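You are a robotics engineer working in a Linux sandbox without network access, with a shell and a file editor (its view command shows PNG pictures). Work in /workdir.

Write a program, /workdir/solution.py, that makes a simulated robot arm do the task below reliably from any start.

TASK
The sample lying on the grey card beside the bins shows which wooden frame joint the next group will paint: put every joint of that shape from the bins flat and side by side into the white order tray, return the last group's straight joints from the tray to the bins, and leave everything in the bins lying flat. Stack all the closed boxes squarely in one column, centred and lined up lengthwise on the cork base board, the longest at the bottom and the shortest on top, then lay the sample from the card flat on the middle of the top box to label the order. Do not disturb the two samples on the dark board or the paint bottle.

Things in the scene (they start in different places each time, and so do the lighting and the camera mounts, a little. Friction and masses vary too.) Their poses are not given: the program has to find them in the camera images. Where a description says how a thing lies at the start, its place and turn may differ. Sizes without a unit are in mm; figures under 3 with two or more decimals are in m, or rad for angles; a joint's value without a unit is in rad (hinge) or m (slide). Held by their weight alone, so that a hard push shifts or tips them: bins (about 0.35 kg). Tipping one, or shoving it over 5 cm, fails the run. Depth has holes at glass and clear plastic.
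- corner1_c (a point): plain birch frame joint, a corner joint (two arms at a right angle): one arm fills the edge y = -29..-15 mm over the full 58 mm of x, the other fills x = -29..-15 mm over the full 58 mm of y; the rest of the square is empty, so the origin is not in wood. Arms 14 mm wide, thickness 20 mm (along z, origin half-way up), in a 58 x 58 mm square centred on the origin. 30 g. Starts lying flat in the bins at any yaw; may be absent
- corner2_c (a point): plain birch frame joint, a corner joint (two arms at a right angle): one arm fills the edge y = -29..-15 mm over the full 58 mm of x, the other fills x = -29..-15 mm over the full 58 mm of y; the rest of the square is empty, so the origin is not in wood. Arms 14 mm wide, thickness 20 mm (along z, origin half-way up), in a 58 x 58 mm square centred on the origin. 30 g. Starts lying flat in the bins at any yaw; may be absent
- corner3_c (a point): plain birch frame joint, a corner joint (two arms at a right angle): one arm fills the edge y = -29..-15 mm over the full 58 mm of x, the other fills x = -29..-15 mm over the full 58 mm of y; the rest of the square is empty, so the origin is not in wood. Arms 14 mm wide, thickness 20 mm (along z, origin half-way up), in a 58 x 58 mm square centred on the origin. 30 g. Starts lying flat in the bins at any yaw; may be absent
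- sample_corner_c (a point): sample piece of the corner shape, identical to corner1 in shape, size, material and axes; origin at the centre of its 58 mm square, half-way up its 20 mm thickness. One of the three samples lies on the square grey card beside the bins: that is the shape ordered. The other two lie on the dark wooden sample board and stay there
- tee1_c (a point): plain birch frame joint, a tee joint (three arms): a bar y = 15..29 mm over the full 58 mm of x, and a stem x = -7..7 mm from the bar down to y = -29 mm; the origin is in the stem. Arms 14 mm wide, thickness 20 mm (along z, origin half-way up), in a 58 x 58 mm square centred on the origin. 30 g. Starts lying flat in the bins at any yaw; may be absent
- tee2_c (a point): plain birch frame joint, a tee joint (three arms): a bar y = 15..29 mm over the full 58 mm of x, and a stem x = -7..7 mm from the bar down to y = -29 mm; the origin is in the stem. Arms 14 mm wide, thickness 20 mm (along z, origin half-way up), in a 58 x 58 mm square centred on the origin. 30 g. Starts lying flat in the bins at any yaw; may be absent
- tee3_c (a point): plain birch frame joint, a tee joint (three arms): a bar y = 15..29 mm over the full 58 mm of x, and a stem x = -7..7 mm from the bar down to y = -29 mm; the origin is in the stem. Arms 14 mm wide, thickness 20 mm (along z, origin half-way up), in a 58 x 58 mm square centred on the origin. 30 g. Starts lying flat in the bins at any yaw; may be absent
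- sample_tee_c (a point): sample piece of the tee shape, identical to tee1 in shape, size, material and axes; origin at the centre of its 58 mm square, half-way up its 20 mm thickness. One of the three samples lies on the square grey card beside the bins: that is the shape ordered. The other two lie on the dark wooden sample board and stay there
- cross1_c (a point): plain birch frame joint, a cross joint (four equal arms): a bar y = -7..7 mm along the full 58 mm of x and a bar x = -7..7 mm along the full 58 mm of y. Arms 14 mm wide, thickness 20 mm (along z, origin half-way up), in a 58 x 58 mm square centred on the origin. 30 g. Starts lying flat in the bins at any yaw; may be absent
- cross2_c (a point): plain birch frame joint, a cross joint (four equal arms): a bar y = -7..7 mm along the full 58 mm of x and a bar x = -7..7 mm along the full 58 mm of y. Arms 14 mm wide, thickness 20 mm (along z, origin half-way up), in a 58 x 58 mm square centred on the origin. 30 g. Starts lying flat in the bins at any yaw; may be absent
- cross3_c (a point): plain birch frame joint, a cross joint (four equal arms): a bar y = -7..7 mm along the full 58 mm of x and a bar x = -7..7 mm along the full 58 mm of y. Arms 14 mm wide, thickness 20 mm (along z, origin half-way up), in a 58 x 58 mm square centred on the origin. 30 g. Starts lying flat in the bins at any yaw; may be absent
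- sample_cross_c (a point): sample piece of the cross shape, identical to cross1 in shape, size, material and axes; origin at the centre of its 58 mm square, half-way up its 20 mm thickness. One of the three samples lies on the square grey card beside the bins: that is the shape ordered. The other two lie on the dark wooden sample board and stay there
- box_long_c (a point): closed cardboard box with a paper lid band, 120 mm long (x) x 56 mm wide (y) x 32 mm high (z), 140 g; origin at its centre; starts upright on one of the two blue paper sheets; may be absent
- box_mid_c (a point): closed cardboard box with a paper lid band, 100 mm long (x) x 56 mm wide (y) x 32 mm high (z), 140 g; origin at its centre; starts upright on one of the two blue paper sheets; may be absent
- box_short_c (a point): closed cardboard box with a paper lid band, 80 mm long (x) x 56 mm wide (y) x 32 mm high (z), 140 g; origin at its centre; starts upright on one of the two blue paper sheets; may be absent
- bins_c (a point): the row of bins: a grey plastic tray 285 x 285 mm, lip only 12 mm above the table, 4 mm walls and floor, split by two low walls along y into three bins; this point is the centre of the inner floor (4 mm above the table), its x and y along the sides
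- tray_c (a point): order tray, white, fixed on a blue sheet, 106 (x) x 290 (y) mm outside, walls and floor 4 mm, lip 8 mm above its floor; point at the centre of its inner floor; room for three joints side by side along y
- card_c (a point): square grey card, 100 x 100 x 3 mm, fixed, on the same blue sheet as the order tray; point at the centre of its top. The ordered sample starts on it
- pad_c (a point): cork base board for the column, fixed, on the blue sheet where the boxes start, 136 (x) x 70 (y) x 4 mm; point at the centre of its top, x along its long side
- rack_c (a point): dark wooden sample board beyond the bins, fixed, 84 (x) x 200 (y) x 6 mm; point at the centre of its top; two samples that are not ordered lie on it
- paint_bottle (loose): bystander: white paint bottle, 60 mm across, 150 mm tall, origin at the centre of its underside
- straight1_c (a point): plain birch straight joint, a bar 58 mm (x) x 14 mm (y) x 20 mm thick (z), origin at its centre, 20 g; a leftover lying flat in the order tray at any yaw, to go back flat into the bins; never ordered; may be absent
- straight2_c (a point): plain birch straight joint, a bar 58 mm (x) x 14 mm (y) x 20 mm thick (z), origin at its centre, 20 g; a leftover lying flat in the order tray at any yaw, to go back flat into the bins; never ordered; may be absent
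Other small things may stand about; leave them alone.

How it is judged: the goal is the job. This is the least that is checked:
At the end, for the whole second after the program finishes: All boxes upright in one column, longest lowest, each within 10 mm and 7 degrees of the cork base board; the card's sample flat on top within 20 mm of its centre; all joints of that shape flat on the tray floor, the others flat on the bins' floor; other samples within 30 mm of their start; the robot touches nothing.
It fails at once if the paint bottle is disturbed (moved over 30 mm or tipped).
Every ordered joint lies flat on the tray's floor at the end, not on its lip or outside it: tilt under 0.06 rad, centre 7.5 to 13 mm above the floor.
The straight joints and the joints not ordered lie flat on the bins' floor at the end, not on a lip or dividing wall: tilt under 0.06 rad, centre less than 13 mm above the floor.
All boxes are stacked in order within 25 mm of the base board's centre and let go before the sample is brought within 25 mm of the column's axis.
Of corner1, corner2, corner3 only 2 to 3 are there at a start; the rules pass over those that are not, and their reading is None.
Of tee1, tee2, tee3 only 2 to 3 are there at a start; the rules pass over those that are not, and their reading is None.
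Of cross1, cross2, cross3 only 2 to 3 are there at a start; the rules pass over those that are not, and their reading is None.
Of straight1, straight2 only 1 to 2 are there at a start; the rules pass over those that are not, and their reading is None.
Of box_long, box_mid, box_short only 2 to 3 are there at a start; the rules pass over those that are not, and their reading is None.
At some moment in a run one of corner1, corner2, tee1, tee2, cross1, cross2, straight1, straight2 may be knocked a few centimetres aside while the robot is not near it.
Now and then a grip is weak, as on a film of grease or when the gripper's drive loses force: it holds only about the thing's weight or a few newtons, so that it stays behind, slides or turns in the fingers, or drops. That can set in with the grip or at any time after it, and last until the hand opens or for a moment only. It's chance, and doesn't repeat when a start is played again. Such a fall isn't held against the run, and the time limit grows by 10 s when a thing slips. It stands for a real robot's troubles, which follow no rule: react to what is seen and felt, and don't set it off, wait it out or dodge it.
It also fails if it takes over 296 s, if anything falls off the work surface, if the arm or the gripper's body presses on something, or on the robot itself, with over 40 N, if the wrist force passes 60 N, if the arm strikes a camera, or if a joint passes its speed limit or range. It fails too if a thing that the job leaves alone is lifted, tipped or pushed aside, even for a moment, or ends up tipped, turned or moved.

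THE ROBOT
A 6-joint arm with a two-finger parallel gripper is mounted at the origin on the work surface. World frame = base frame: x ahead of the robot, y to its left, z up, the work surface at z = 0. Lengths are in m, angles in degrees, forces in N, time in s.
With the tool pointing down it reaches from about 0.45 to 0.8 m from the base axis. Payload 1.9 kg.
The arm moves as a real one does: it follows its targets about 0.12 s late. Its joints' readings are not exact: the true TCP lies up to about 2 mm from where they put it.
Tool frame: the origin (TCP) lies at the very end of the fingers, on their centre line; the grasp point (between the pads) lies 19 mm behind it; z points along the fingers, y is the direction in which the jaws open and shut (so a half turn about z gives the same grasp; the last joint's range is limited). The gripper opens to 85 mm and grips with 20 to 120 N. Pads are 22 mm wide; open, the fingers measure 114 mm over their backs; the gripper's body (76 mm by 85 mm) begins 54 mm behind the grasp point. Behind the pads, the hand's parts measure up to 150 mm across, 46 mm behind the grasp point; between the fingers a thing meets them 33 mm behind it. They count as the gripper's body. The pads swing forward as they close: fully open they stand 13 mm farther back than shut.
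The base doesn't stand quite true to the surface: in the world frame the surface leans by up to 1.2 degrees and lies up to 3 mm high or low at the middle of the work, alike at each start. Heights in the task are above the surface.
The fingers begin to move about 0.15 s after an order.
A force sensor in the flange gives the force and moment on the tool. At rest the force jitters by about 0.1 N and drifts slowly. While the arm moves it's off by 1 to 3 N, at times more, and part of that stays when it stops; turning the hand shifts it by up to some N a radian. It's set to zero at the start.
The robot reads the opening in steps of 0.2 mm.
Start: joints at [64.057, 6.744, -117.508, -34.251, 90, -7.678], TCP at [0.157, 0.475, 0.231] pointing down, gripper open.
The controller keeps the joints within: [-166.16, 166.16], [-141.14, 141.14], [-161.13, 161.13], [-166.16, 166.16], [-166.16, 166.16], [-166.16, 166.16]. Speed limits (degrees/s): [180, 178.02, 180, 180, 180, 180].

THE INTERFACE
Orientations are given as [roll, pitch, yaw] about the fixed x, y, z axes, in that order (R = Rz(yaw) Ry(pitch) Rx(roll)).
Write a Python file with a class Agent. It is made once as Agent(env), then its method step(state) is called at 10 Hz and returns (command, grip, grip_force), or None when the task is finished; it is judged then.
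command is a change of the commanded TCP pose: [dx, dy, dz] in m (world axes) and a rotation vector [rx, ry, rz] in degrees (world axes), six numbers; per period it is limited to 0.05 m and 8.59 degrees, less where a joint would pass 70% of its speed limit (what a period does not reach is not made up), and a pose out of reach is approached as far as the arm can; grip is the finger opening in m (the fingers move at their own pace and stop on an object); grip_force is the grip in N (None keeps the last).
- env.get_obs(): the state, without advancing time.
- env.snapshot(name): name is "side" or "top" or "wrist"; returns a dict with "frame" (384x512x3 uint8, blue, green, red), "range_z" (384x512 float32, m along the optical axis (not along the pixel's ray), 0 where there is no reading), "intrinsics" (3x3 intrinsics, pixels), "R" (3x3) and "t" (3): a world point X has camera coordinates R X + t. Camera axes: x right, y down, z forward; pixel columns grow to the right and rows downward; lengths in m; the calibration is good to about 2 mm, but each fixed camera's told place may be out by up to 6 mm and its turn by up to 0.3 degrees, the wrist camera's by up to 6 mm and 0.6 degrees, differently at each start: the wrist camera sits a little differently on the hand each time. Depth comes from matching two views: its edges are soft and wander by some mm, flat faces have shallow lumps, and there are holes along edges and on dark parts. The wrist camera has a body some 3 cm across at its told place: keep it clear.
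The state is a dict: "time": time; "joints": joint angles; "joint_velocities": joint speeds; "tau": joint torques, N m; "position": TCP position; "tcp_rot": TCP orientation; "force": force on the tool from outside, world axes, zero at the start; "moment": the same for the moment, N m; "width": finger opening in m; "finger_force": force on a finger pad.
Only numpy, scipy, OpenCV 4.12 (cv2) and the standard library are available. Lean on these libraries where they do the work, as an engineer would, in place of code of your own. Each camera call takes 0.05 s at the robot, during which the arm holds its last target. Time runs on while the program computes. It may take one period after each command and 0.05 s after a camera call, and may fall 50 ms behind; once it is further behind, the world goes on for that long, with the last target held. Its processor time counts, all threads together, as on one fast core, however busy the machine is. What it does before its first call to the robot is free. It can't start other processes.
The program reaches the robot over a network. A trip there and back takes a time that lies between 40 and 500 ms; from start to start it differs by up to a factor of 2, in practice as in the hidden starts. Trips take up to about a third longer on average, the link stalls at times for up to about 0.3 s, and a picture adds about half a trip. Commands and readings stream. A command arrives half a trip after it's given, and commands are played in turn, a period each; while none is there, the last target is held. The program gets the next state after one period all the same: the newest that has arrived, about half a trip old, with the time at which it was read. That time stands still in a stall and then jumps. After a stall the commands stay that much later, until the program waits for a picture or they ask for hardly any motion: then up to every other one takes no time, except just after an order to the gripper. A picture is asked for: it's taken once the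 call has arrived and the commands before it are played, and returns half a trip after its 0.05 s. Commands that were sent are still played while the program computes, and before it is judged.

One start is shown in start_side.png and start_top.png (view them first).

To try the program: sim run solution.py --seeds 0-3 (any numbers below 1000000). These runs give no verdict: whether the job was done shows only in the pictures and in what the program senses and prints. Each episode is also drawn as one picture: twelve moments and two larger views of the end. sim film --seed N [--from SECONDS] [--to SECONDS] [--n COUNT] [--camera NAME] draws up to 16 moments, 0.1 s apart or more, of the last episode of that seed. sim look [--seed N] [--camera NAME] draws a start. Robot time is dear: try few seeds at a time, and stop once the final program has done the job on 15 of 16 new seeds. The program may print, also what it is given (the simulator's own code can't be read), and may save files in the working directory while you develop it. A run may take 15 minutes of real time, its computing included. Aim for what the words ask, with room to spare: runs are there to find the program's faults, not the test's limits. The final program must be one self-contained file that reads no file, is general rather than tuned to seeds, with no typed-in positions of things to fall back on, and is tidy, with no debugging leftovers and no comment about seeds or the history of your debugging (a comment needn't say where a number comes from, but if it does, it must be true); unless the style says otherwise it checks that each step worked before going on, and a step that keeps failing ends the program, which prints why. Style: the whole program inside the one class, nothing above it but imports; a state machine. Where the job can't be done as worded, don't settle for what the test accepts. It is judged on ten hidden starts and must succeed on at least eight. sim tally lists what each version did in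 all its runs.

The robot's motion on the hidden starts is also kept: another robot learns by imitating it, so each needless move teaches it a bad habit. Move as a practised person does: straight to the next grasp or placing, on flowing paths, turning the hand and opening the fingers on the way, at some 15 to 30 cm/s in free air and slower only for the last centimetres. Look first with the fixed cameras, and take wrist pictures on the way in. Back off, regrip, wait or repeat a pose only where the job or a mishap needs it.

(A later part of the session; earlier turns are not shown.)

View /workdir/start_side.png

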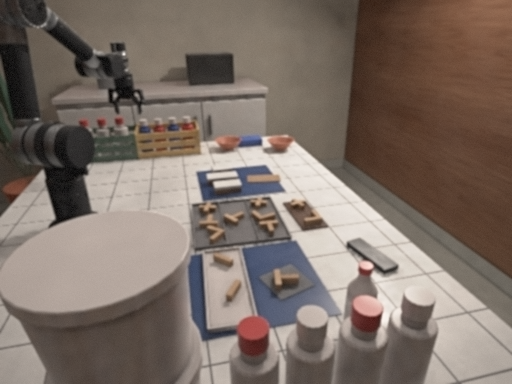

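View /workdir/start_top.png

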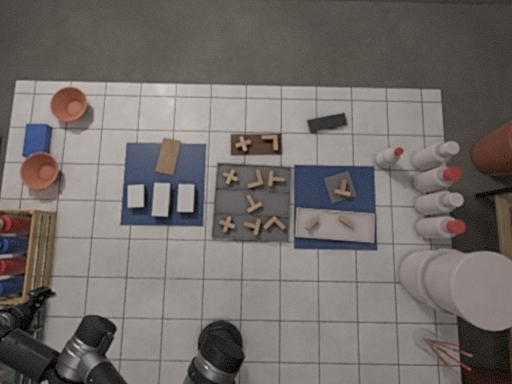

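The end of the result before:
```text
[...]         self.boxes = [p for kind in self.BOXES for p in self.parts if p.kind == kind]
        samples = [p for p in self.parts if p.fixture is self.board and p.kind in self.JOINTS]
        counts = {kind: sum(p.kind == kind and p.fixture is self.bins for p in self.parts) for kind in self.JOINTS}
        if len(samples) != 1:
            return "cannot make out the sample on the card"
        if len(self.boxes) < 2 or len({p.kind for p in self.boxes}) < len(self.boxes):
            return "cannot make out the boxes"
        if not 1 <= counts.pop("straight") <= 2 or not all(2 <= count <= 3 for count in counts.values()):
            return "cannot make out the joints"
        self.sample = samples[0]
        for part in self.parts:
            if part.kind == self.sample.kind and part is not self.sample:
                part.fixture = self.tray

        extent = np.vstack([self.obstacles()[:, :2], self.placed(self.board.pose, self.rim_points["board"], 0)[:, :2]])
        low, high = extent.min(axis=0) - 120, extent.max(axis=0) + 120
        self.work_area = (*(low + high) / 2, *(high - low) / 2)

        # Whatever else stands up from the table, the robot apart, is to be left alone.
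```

```bash
cd /workdir && wc -l solution.py && sed -n '1,480p' solution.py
```

```bash
cd /workdir && sed -n '480,960p' solution.py
```

```bash
cd /workdir && sed -n '960,$p' solution.py
```

```text
1461 solution.py
from types import SimpleNamespace

import cv2
import numpy as np
from scipy.optimize import leastsq, minimize
from scipy.signal import fftconvolve
from scipy.spatial import cKDTree
from scipy.spatial.transform import Rotation


class Agent:
    """Fills an order of frame joints, stacks the boxes and labels the column.

    A state machine.  Each state is a generator that yields once per control period and
    returns the name of the next state:

        survey -> choose -> approach -> grasp -> carry -> place -> release -> choose ... -> finish

    and, after a mishap, search (for a lost part) or push (one that stands on edge or is wedged in).
    Every picture updates one model of the scene, and choose works from that model alone.

    Lengths are in mm and angles in degrees, in a frame whose z is normal to the work surface.
    The hand's frame has its origin at the TCP, x towards the wrist camera, y along the jaws'
    travel and z up the fingers.  A hand pose is (x, y, z, yaw, lean about x, lean about y).
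    """

    # Outlines, as unions of rectangles (centre x, centre y, half length, half width).
    # "rolled" is a straight joint lying on its side.
    OUTLINE = {
        "corner": [(0, -22, 29, 7), (-22, 0, 7, 29)],
        "tee": [(0, 22, 29, 7), (0, 0, 7, 29)],
        "cross": [(0, 0, 29, 7), (0, 0, 7, 29)],
        "straight": [(0, 0, 29, 7)],
        "rolled": [(0, 0, 29, 10)],
        "long box": [(0, 0, 60, 28)],
        "mid box": [(0, 0, 50, 28)],
        "short box": [(0, 0, 40, 28)],
        "bins": [(0, 0, 142.5, 142.5)],
        "tray": [(0, 0, 53, 145)],
        "board": [(0, 0, 68, 35)],
    }
    WALLS = {
        "bins": [(-140.5, 0, 2, 142.5), (-46.5, 0, 2, 142.5), (46.5, 0, 2, 142.5), (140.5, 0, 2, 142.5),
                 (0, -140.5, 142.5, 2), (0, 140.5, 142.5, 2)],
        "tray": [(-51, 0, 2, 145), (51, 0, 2, 145), (0, -143, 53, 2), (0, 143, 53, 2)],
    }
    WALL_HEIGHT = 8
    JOINTS = ("corner", "tee", "cross", "straight")
    BOXES = ("long box", "mid box", "short box")
    THICKNESS = {"corner": 20, "tee": 20, "cross": 20, "straight": 20, "rolled": 14,
                 "long box": 32, "mid box": 32, "short box": 32}
    SYMMETRY = {"corner": 360, "tee": 360, "cross": 90, "bins": 90}     # all others: 180
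    SLOT_PITCH = 88

    # Grasps in the part's frame: x, y, yaw of the hand, width between the pads, lean, cost.
    # The cheap ones lie nearest to the centre of mass.  A rolled joint is taken by its ends with
    # the hand leaning one way, and set down flat with the hand leaning the other way.  An upturned
    # box is stood on end in the same way, and then pushed over.
    GRASPS = {
        "corner": [(0, -22, 0, 14, 0, 0), (-22, 0, 90, 14, 0, 0), (16, -22, 0, 14, 0, 2.5),
                   (-22, 16, 90, 14, 0, 2.5), (0, -22, 90, 58, 0, 3), (-22, 0, 0, 58, 0, 3)],
        "tee": [(0, 0, 90, 14, 0, 0), (0, 0, 0, 58, 0, 1), (0, -16, 90, 14, 0, 2.5),
                (22, 22, 0, 14, 0, 3), (-22, 22, 0, 14, 0, 3), (0, 22, 90, 58, 0, 3)],
        "cross": [(0, 0, 45, 42, 0, 0), (0, 0, 135, 42, 0, 0), (0, 0, 0, 58, 0, 1.5), (0, 0, 90, 58, 0, 1.5),
                  (22, 0, 0, 14, 0, 2), (-22, 0, 0, 14, 0, 2), (0, 22, 90, 14, 0, 2), (0, -22, 90, 14, 0, 2)],
        "straight": [(0, 0, 0, 14, 0, 0), (14, 0, 0, 14, 0, 2), (-14, 0, 0, 14, 0, 2), (0, 0, 90, 58, 0, 2.5)],
        "rolled": [(0, 0, 90, 58, 36, 0), (0, 0, 90, 58, -36, 0), (0, 0, 0, 20, 0, 5),
                   (14, 0, 0, 20, 0, 7), (-14, 0, 0, 20, 0, 7), (0, 0, 90, 58, 0, 7)],
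        "box": [(0, 0, 0, 56, 0, 0), (12, 0, 0, 56, 0, 2), (-12, 0, 0, 56, 0, 2),
                (24, 0, 0, 56, 0, 3.5), (-24, 0, 0, 56, 0, 3.5)],
        "upturned": [(20, 0, 0, 56, 36, 0), (-20, 0, 0, 56, -36, 0), (0, 0, 0, 56, 0, 5),
                     (24, 0, 0, 56, 0, 7), (-24, 0, 0, 56, 0, 7)],
    }

    PERIOD = 0.1
    SPEED, CLIMB_SPEED, TOUCH_SPEED = 255, 170, 55    # mm/s
    TURN_SPEED, LEAN_SPEED = 72, 40                     # degrees/s
    ACCELERATION = 600                                  # mm/s^2
    LOOK_HEIGHT = 80        # fingertips above a part when its picture is taken
    TRAVEL_GAP = 28         # between the hand or its load and whatever it passes over
    RELEASE_GAP = 1.6       # under a part when it is let go
    MAX_LEAN = 38
    GRIP_FORCE, CONTACT_FORCE = 25, 7                   # N
    WOOD = 0.055            # least warmth of colour of birch and cork
    MAX_TRIES = 16          # approaches, searches and pushes spent on one part
    TIME_LIMIT = 288

    # ------------------------------------------------------------------ state machine

    def __init__(self, env):
        cv2.setNumThreads(1)
        self.env = env
        self.states = {state.__name__: state for state in (
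            self.survey, self.choose, self.approach, self.grasp, self.carry, self.place, self.release,
            self.search, self.push, self.finish)}
        self.running = self.survey()
        self.reading = None
        self.random = np.random.default_rng(0)

        self.to_world = np.eye(4)       # work frame -> robot's world frame
        self.mount = None               # wrist camera in the hand's frame, as told
        self.mount_error = np.zeros(3)
        self.top_shift = np.zeros(3)    # brings the top camera into line with the wrist camera
        self.first_shift = np.zeros(3)  # the same at the first look
        self.top_errors = []
        self.white = {}
        self.rays = {}
        self.templates = {(kind, yaw): self.template(kind, yaw, 2, 68 if kind in self.BOXES else 42)
                          for kind in self.THICKNESS for yaw in range(-10, 360, 5)}
        self.rim_points = {kind: self.trace(rects) for kind, rects in self.OUTLINE.items()}
        self.wall_points = {kind: self.trace(rects) for kind, rects in self.WALLS.items()}

        self.parts, self.boxes = [], []
        self.bins = self.tray = self.board = self.sample = None
        self.clutter = np.zeros((0, 3))
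        self.work_area = None           # rectangle around all of the above

        self.pose = self.sent = None    # commanded hand pose; the same as last sent
        self.queue = np.zeros((0, 6))   # its planned change in each coming period
        self.opening = 85
        self.job = self.grip = self.hold = self.spot = None

    def step(self, state):
        self.reading = state
        if state["time"] > self.TIME_LIMIT:
            return self.give_up("out of time")
        while True:
            try:
                next(self.running)
                return self.command()
            except StopIteration as end:
                if end.value is None:
                    return None
                self.running = self.states[end.value]()

    def report(self, text):
        print(f"{self.reading['time']:5.1f} s  {text}")

    def give_up(self, why):
        self.report(f"giving up: {why}")

    def survey(self):
        """Calibrate the cameras and find everything in the top camera's picture."""
        for _ in range(3):
            top, wrist = self.env.snapshot("top"), self.env.snapshot("wrist")
            self.calibrate(top, wrist)
            self.pose = self.pose_of(self.sensed_hand())
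            self.sent = self.pose.copy()
            problem = self.take_stock(self.make_view("top", top))
            if problem is None:
                self.report("to move: " + ", ".join(self.label(p) for p in self.parts if not self.done(p)))
                return "choose"
            yield
        return self.give_up(problem)

    def choose(self):
        """Pick the next part to move; the hand keeps rising meanwhile."""
        yield from self.follow(1)
        if all(self.done(p) for p in self.parts):
            return "finish"
        troubled = [p for status in ("lost", "standing") for p in self.parts if p.status == status]
        self.job = troubled[0] if troubled else self.next_job()
        if self.job is None:
            return self.give_up("no room to set down any of the parts that are left")
        self.job.tries += 1
        if self.job.tries > self.MAX_TRIES:
            return self.give_up(f"the {self.label(self.job)} failed {self.MAX_TRIES} times")
        return {"lost": "search", "standing": "push"}.get(self.job.status, "approach")

    def approach(self):
        """Swing over to the part, take its picture on the way in and correct the aim."""
        part = self.job
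        self.grip = self.plan_grasp(part)
        if self.grip is None:
            if part.seen_in.close:
                return "push"
            part.status = "lost"
            return "search"
        entry = self.along_fingers(self.grip.pose, self.grip.depth + 5)
        lift, arrival = self.swing(self.grip.pose + entry, self.top_of(part) + self.LOOK_HEIGHT, 0)
        self.descend(self.grip.pose, entry, arrival - 3)
        yield from self.follow(lift)
        self.opening = self.grip.opening
        yield from self.follow(arrival - lift - 1)

        view = self.look("wrist")
        self.observe(view)
        planned = self.grip.pose
        if part.seen_in is view and part.status in ("flat", "tilted") and not self.done(part):
            self.grip = self.plan_grasp(part)
            if self.grip is not None and self.steer(self.grip.pose - planned):
                self.opening = self.grip.opening
                return "grasp"
        elif part.seen_in is not view:
            part.status = "lost"
        self.brake()
        return "choose"

    def grasp(self):
        """Finish the descent, close the fingers and check what they hold."""
        part, grip = self.job, self.grip
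        if (yield from self.follow(watch=self.contact_watch())):
            self.report(f"the fingers touched something above the {self.label(part)}")
            yield from self.recoil()
            return "choose"
        self.opening = 0
        deadline = self.reading["time"] + 2
        while self.reading["time"] < deadline:
            before, read_at = self.width(), self.reading["time"]
            yield
            still = self.reading["time"] > read_at and abs(self.width() - before) < 0.5
            if self.width() < grip.width - 5 or (still and self.width() < grip.opening - 2):
                break
        if abs(self.width() - grip.width) > 4:
            self.report(f"missed the {self.label(part)}: the fingers stopped at {self.width():.0f} mm")
            yield from self.let_go(grip.opening)
            return "choose"

        # The pads centre the part between them and square it up; along them it stays where it lay.
        self.hold = grip.hold.copy()
        self.hold[[0, 2], 3] = (np.linalg.inv(self.sensed_hand()) @ part.pose)[[0, 2], 3]
        grip.width = self.width()
        if part.kind == "rolled" and grip.lean:
            rolls = [self.hold @ self.turn("x", angle) for angle in (-90, 90)]
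            part.kind, self.hold = "straight", max(rolls, key=lambda hold: hold[2, 2])
        part.status, self.spot = "held", None
        return "carry"

    def carry(self):
        """Swing the part to its place, checking both the grip and the place on the way in."""
        part = self.job
        goal = self.plan_place(part, self.hold, self.grip.width)
        if goal is None:
            return self.give_up(f"nowhere to set down the {self.label(part)}")
        hang = max(0, self.hang(part, self.hold, goal))
        _, arrival = self.swing(goal, goal[2] + self.TRAVEL_GAP, hang)
        self.descend(goal, self.vertical(9), arrival - 3)
        early = 4 if part is self.boxes[0] else 2      # close to, the first box hides the base board
        if (yield from self.follow(arrival - early, self.dropped)):
            return self.note_drop()

        view = self.look("wrist")
        if self.dropped() or not (self.grip.lean or self.check_hold(view)):
            return self.note_drop()
        self.observe(view)
        if self.spot[0].kind == "yard":
            self.refine_yard(view, self.spot[0])
        update = self.plan_place(part, self.hold, self.grip.width)
        if update is not None and self.steer(update - goal):
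            return "place"
        self.brake()
        part.tries += 1
        if part.tries > self.MAX_TRIES:
            return self.give_up(f"cannot line up the {self.label(part)} with its place")
        return "carry"

    def place(self):
        """Lower the part until it is just clear of its support, or touches."""
        touched = self.contact_watch()
        if (yield from self.follow(watch=lambda: touched() or self.dropped())):
            if self.dropped():
                return self.note_drop()
            gap = self.sensed_hand()[2, 3] - self.end_pose()[2]
            self.report(f"the {self.label(self.job)} touched down {gap:.0f} mm early")
            yield from self.recoil(rise=0)
        return "release"

    def release(self):
        """Let go, and check the result while the fingers open."""
        part = self.job
        part.pose = self.matrix_of(self.pose) @ self.hold
        part.status = "unsure" if part.pose[2, 2] > 0.7 else "lost"
        yield from self.let_go(self.release_opening(self.grip.width))
        self.report(f"{self.label(part)} set down" + ("" if self.done(part) else ", but it is not right yet"))
        return "choose"

    def search(self):
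        """Look for a lost part: from here, from above its last trace, and with the arm out of the top camera's way."""
        part = self.job
        self.opening = max(self.opening, 30 if self.grip is None else self.grip.opening)
        low = 150 if part.kind in self.BOXES else 100      # clear of the part even if it stands on end
        for height, aside in ((None, False), (low, False), (low + 60, False), (low + 60, True), (low, False)):
            if height is not None:
                trace = part.pose[:2, 3]
                if aside:
                    trace = max((f.pose[:2, 3] for f in (self.tray, self.board)), key=lambda p: np.linalg.norm(p - trace))
                yaw = np.clip(self.pose[3], self.bearing(trace) - 100, self.bearing(trace) + 100)
                vantage = trace - 35 * self.planar(0, 0, yaw)[:2, 0]
                vantage *= np.clip(np.linalg.norm(vantage), 420, 780) / np.linalg.norm(vantage)
                goal = np.array([*vantage, min(self.skyline(trace[None])[0] + height, 260), yaw, 0, 0])
                self.swing(goal, goal[2], 0)
            yield from self.follow()
            for camera in ("wrist", "top"):
                self.observe(self.look(camera))
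                if part.status != "lost":
                    return "choose"
        return self.give_up(f"cannot find the {self.label(part)}")

    def push(self):
        """With the back of the shut fingers, fell a part that stands on edge or slide a wedged one free."""
        part = self.job
        start, push = self.plan_push(part)
        if start is None:
            return self.give_up(f"there is no room to grip or to push the {self.label(part)}")
        self.report(f"pushing the {self.label(part)}")
        self.opening = 0
        _, arrival = self.swing(start, self.rim_of(part)[:, 2].max() + 25, 0)
        self.descend(start, self.vertical(15), arrival - 2)
        if (yield from self.follow(watch=self.contact_watch())):
            yield from self.recoil()
        else:
            self.stroke(push, 90)
            rest = np.array(self.reading["force"])
            yield from self.follow(watch=lambda: np.linalg.norm(self.reading["force"] - rest) > self.CONTACT_FORCE)
            self.brake()
            self.stroke(self.vertical(45), self.CLIMB_SPEED)
            yield from self.follow(3)
        part.status = "lost"
        part.pose[:2, 3] += push[:2] / 2
        return "choose"

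    def finish(self):
        """Rise clear and check the whole scene once more."""
        self.stroke(self.vertical(25), self.CLIMB_SPEED)
        yield from self.follow()
        self.observe(self.look("top"))
        if not all(self.done(p) for p in self.parts):
            return "choose"
        offsets = [np.linalg.norm(self.local(self.board.pose, p.pose[:3, 3])[:2]) for p in self.boxes + [self.sample]]
        self.report("job done; boxes and sample off the board's centre by " + ", ".join(f"{d:.1f}" for d in offsets) + " mm")
        return None

    def let_go(self, opening):
        """Open the fingers, look at the scene meanwhile, and start to rise."""
        self.opening = opening
        yield
        self.observe(self.look("top"), skip=self.job)
        deadline = self.reading["time"] + 2
        yield
        while self.width() < opening - 6 and self.reading["time"] < deadline:
            yield
        view = self.look("wrist")
        self.pose = self.pose_of(view.hand)     # at rest and touching nothing, so any difference is lost motion
        self.sent = self.pose.copy()
        self.observe(view)
        self.rise(self.top_of(self.job) + 12 - self.pose[2])

    def note_drop(self):
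        self.report(f"the {self.label(self.job)} fell out of the fingers")
        self.job.pose, self.job.status = self.sensed_hand() @ self.hold, "lost"
        self.brake()
        self.pose[2] = max(self.pose[2], self.sensed_hand()[2, 3] + 5)     # or the fingers would come down on it
        self.opening = self.grip.opening
        self.stroke(self.vertical(max(0, self.skyline(self.pose[None, :2])[0] + 50 - self.end_pose()[2])), self.CLIMB_SPEED)
        return "choose"

    # ------------------------------------------------------------------ the job

    def label(self, part):
        return "sample" if part is self.sample else part.kind.replace("rolled", "straight")

    def done(self, part):
        """Whether the part is known to lie as the job asks."""
        if part.status != "flat" or part.upturned:
            return False
        fixture = part.fixture
        x, y, _ = self.local(fixture.pose, part.pose[:3, 3])
        bottom = part.pose[2, 3] - self.THICKNESS[part.kind] / 2
        if fixture is not self.board:
            return self.within(fixture, part.pose) and part.kind != "rolled" and bottom - part.floor < 3.5
        below = self.beneath(part)
        if (below is not None and not self.done(below)) or abs(bottom - self.support(part, fixture)) > 9:
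            return False
        if part is self.sample:
            return np.hypot(x, y) < 11
        return np.hypot(x, y) < 6 and abs(self.wrap(self.yaw_of(part.pose) - self.yaw_of(fixture.pose), 180)) < 4

    def beneath(self, part):
        """The box that this box, or the sample, goes on."""
        level = len(self.boxes) if part is self.sample else [p is part for p in self.boxes].index(True)
        return self.boxes[level - 1] if level else None

    def support(self, part, fixture):
        below = self.beneath(part) if fixture is self.board else None
        return fixture.pose[2, 3] if below is None else self.top_of(below)

    def lying_on(self, part):
        """A part that rests on this one, if there is any."""
        for other in self.known(part):
            if other.pose[2, 3] > part.pose[2, 3] + 7:
                rim = self.local(part.pose, self.rim_of(other))
                if (self.distance(self.OUTLINE[part.kind], rim[:, :2]) < -1).any():
                    return other
        return None

    def next_job(self):
        """The nearest part that can be moved now; joints and boxes are each seen through in one go."""
        def remoteness(part):
            return np.linalg.norm(part.pose[:2, 3] - self.pose[:2]) + 1000 * (part.status == "unsure")

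        waiting = [p for p in self.parts if not self.done(p)]
        joints = sorted((p for p in waiting if p.fixture is not self.board), key=remoteness)
        column = [p for p in self.boxes if not self.done(p)][:1]
        if self.job is None:
            joints_first = bool(joints and column) and remoteness(joints[0]) < remoteness(column[0])
        else:
            joints_first = self.job.fixture is not self.board
        for part in (joints + column if joints_first else column + joints) or waiting:
            while self.lying_on(part) is not None:
                part = self.lying_on(part)
            if part.status != "flat" or part.kind == "rolled" or part.fixture is self.board:
                return part
            grip = self.plan_grasp(part)
            if grip is None or self.find_spot(part, part.fixture, grip.hold, grip.width, grip.pose) is not None:
                return part

        # Nothing has room where it belongs: lift something out of the tray, to be laid down afresh or put aside.
        in_tray = [p for p in self.parts if self.within(self.tray, p.pose)]
        return min(in_tray, key=lambda p: (p.fixture is self.tray, p.tries), default=None)

    def within(self, fixture, pose):
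        return self.distance(self.OUTLINE[fixture.kind], self.local(fixture.pose, pose[:3, 3])) < 0

    # ------------------------------------------------------------------ grasps and places

    def obstacles(self, without=None, near=None, radius=170):
        """Points on the tops of everything that the hand and its load must stay clear of."""
        clouds = [self.clutter]
        clouds += [self.rim_of(p) for p in self.known(without)]
        for fixture in (self.bins, self.tray):
            clouds.append(self.placed(fixture.pose, self.wall_points[fixture.kind], self.WALL_HEIGHT))
        points = np.vstack(clouds)
        return points if near is None else points[np.linalg.norm(points[:, :2] - near[:2], axis=1) < radius]

    def room(self, points, frame, solids):
        """Least sideways gap between the points and solids given as (rectangles, underside) in the frame."""
        if frame[2, 2] < 0.98:
            points = np.vstack([points - (0, 0, depth) for depth in (0, 5, 10, 15)])    # their sides matter too
        local = self.local(frame, points)
        gaps = [self.distance(rects, local[local[:, 2] > underside - 2, :2]).min(initial=50)
                for rects, underside in solids]
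        return min(gaps)

    def hand_solids(self, opening, width):
        half, tip = opening / 2, self.setback(width)
        return [([(0, -half - 4, 11, 4), (0, half + 4, 11, 4)], tip),
                ([(0, -half - 7, 11, 7.5), (0, half + 7, 11, 7.5)], tip + 8),
                ([(0, 0, 20, half + 32)], tip + 42),
                ([(0, 0, 40, 70)], 73),
                ([(70, 9, 22, 22)], 118)]

    @staticmethod
    def setback(opening):
        """How far the fingertips stand behind the TCP at this opening."""
        return 57 - np.sqrt(57 ** 2 - (opening / 2 - 5) ** 2)

    @staticmethod
    def release_opening(width):
        return width + 11

    def reachable(self, pose):
        """Whether the arm can take this pose with its wrist well above the table and its last joint in range."""
        hand = self.matrix_of(pose)
        wrist = hand[:3, 3] + 224 * hand[:3, 2]
        link = np.cross([-wrist[1], wrist[0], 0], hand[:3, 2])
        forearm_end = wrist - 214 * link / np.linalg.norm(link)
        span = np.linalg.norm(forearm_end - [0, 0, 264])
        return 150 < span < 630 and forearm_end[2] > 110 and abs(pose[3] - self.bearing(pose) + 7) < 145

    def grasp_options(self, part):
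        """(cost, hand frame in the part's frame, width, depth, lean) of every way to take the part."""
        boxed, tilted = part.kind in self.BOXES, part.status == "tilted"
        for x, y, yaw, width, lean, cost in self.GRASPS["upturned" if part.upturned else "box" if boxed else part.kind]:
            depths = ((14, 10) if lean else (20, 13)) if boxed else (5, 3) if lean else (15, 9, 6)
            # On a sloping part the hand may stand more upright than the part does.
            up = part.pose[2, :3] @ self.planar(0, 0, yaw)[:3, :3]
            slope = np.degrees(np.arctan2(up[0], up[2]))
            leans = [lean] if not tilted else [lean + slope] if lean else [0, slope / 2, np.clip(slope, -35, 35)]
            for rank, depth in enumerate(depths):
                for pitch in leans:
```

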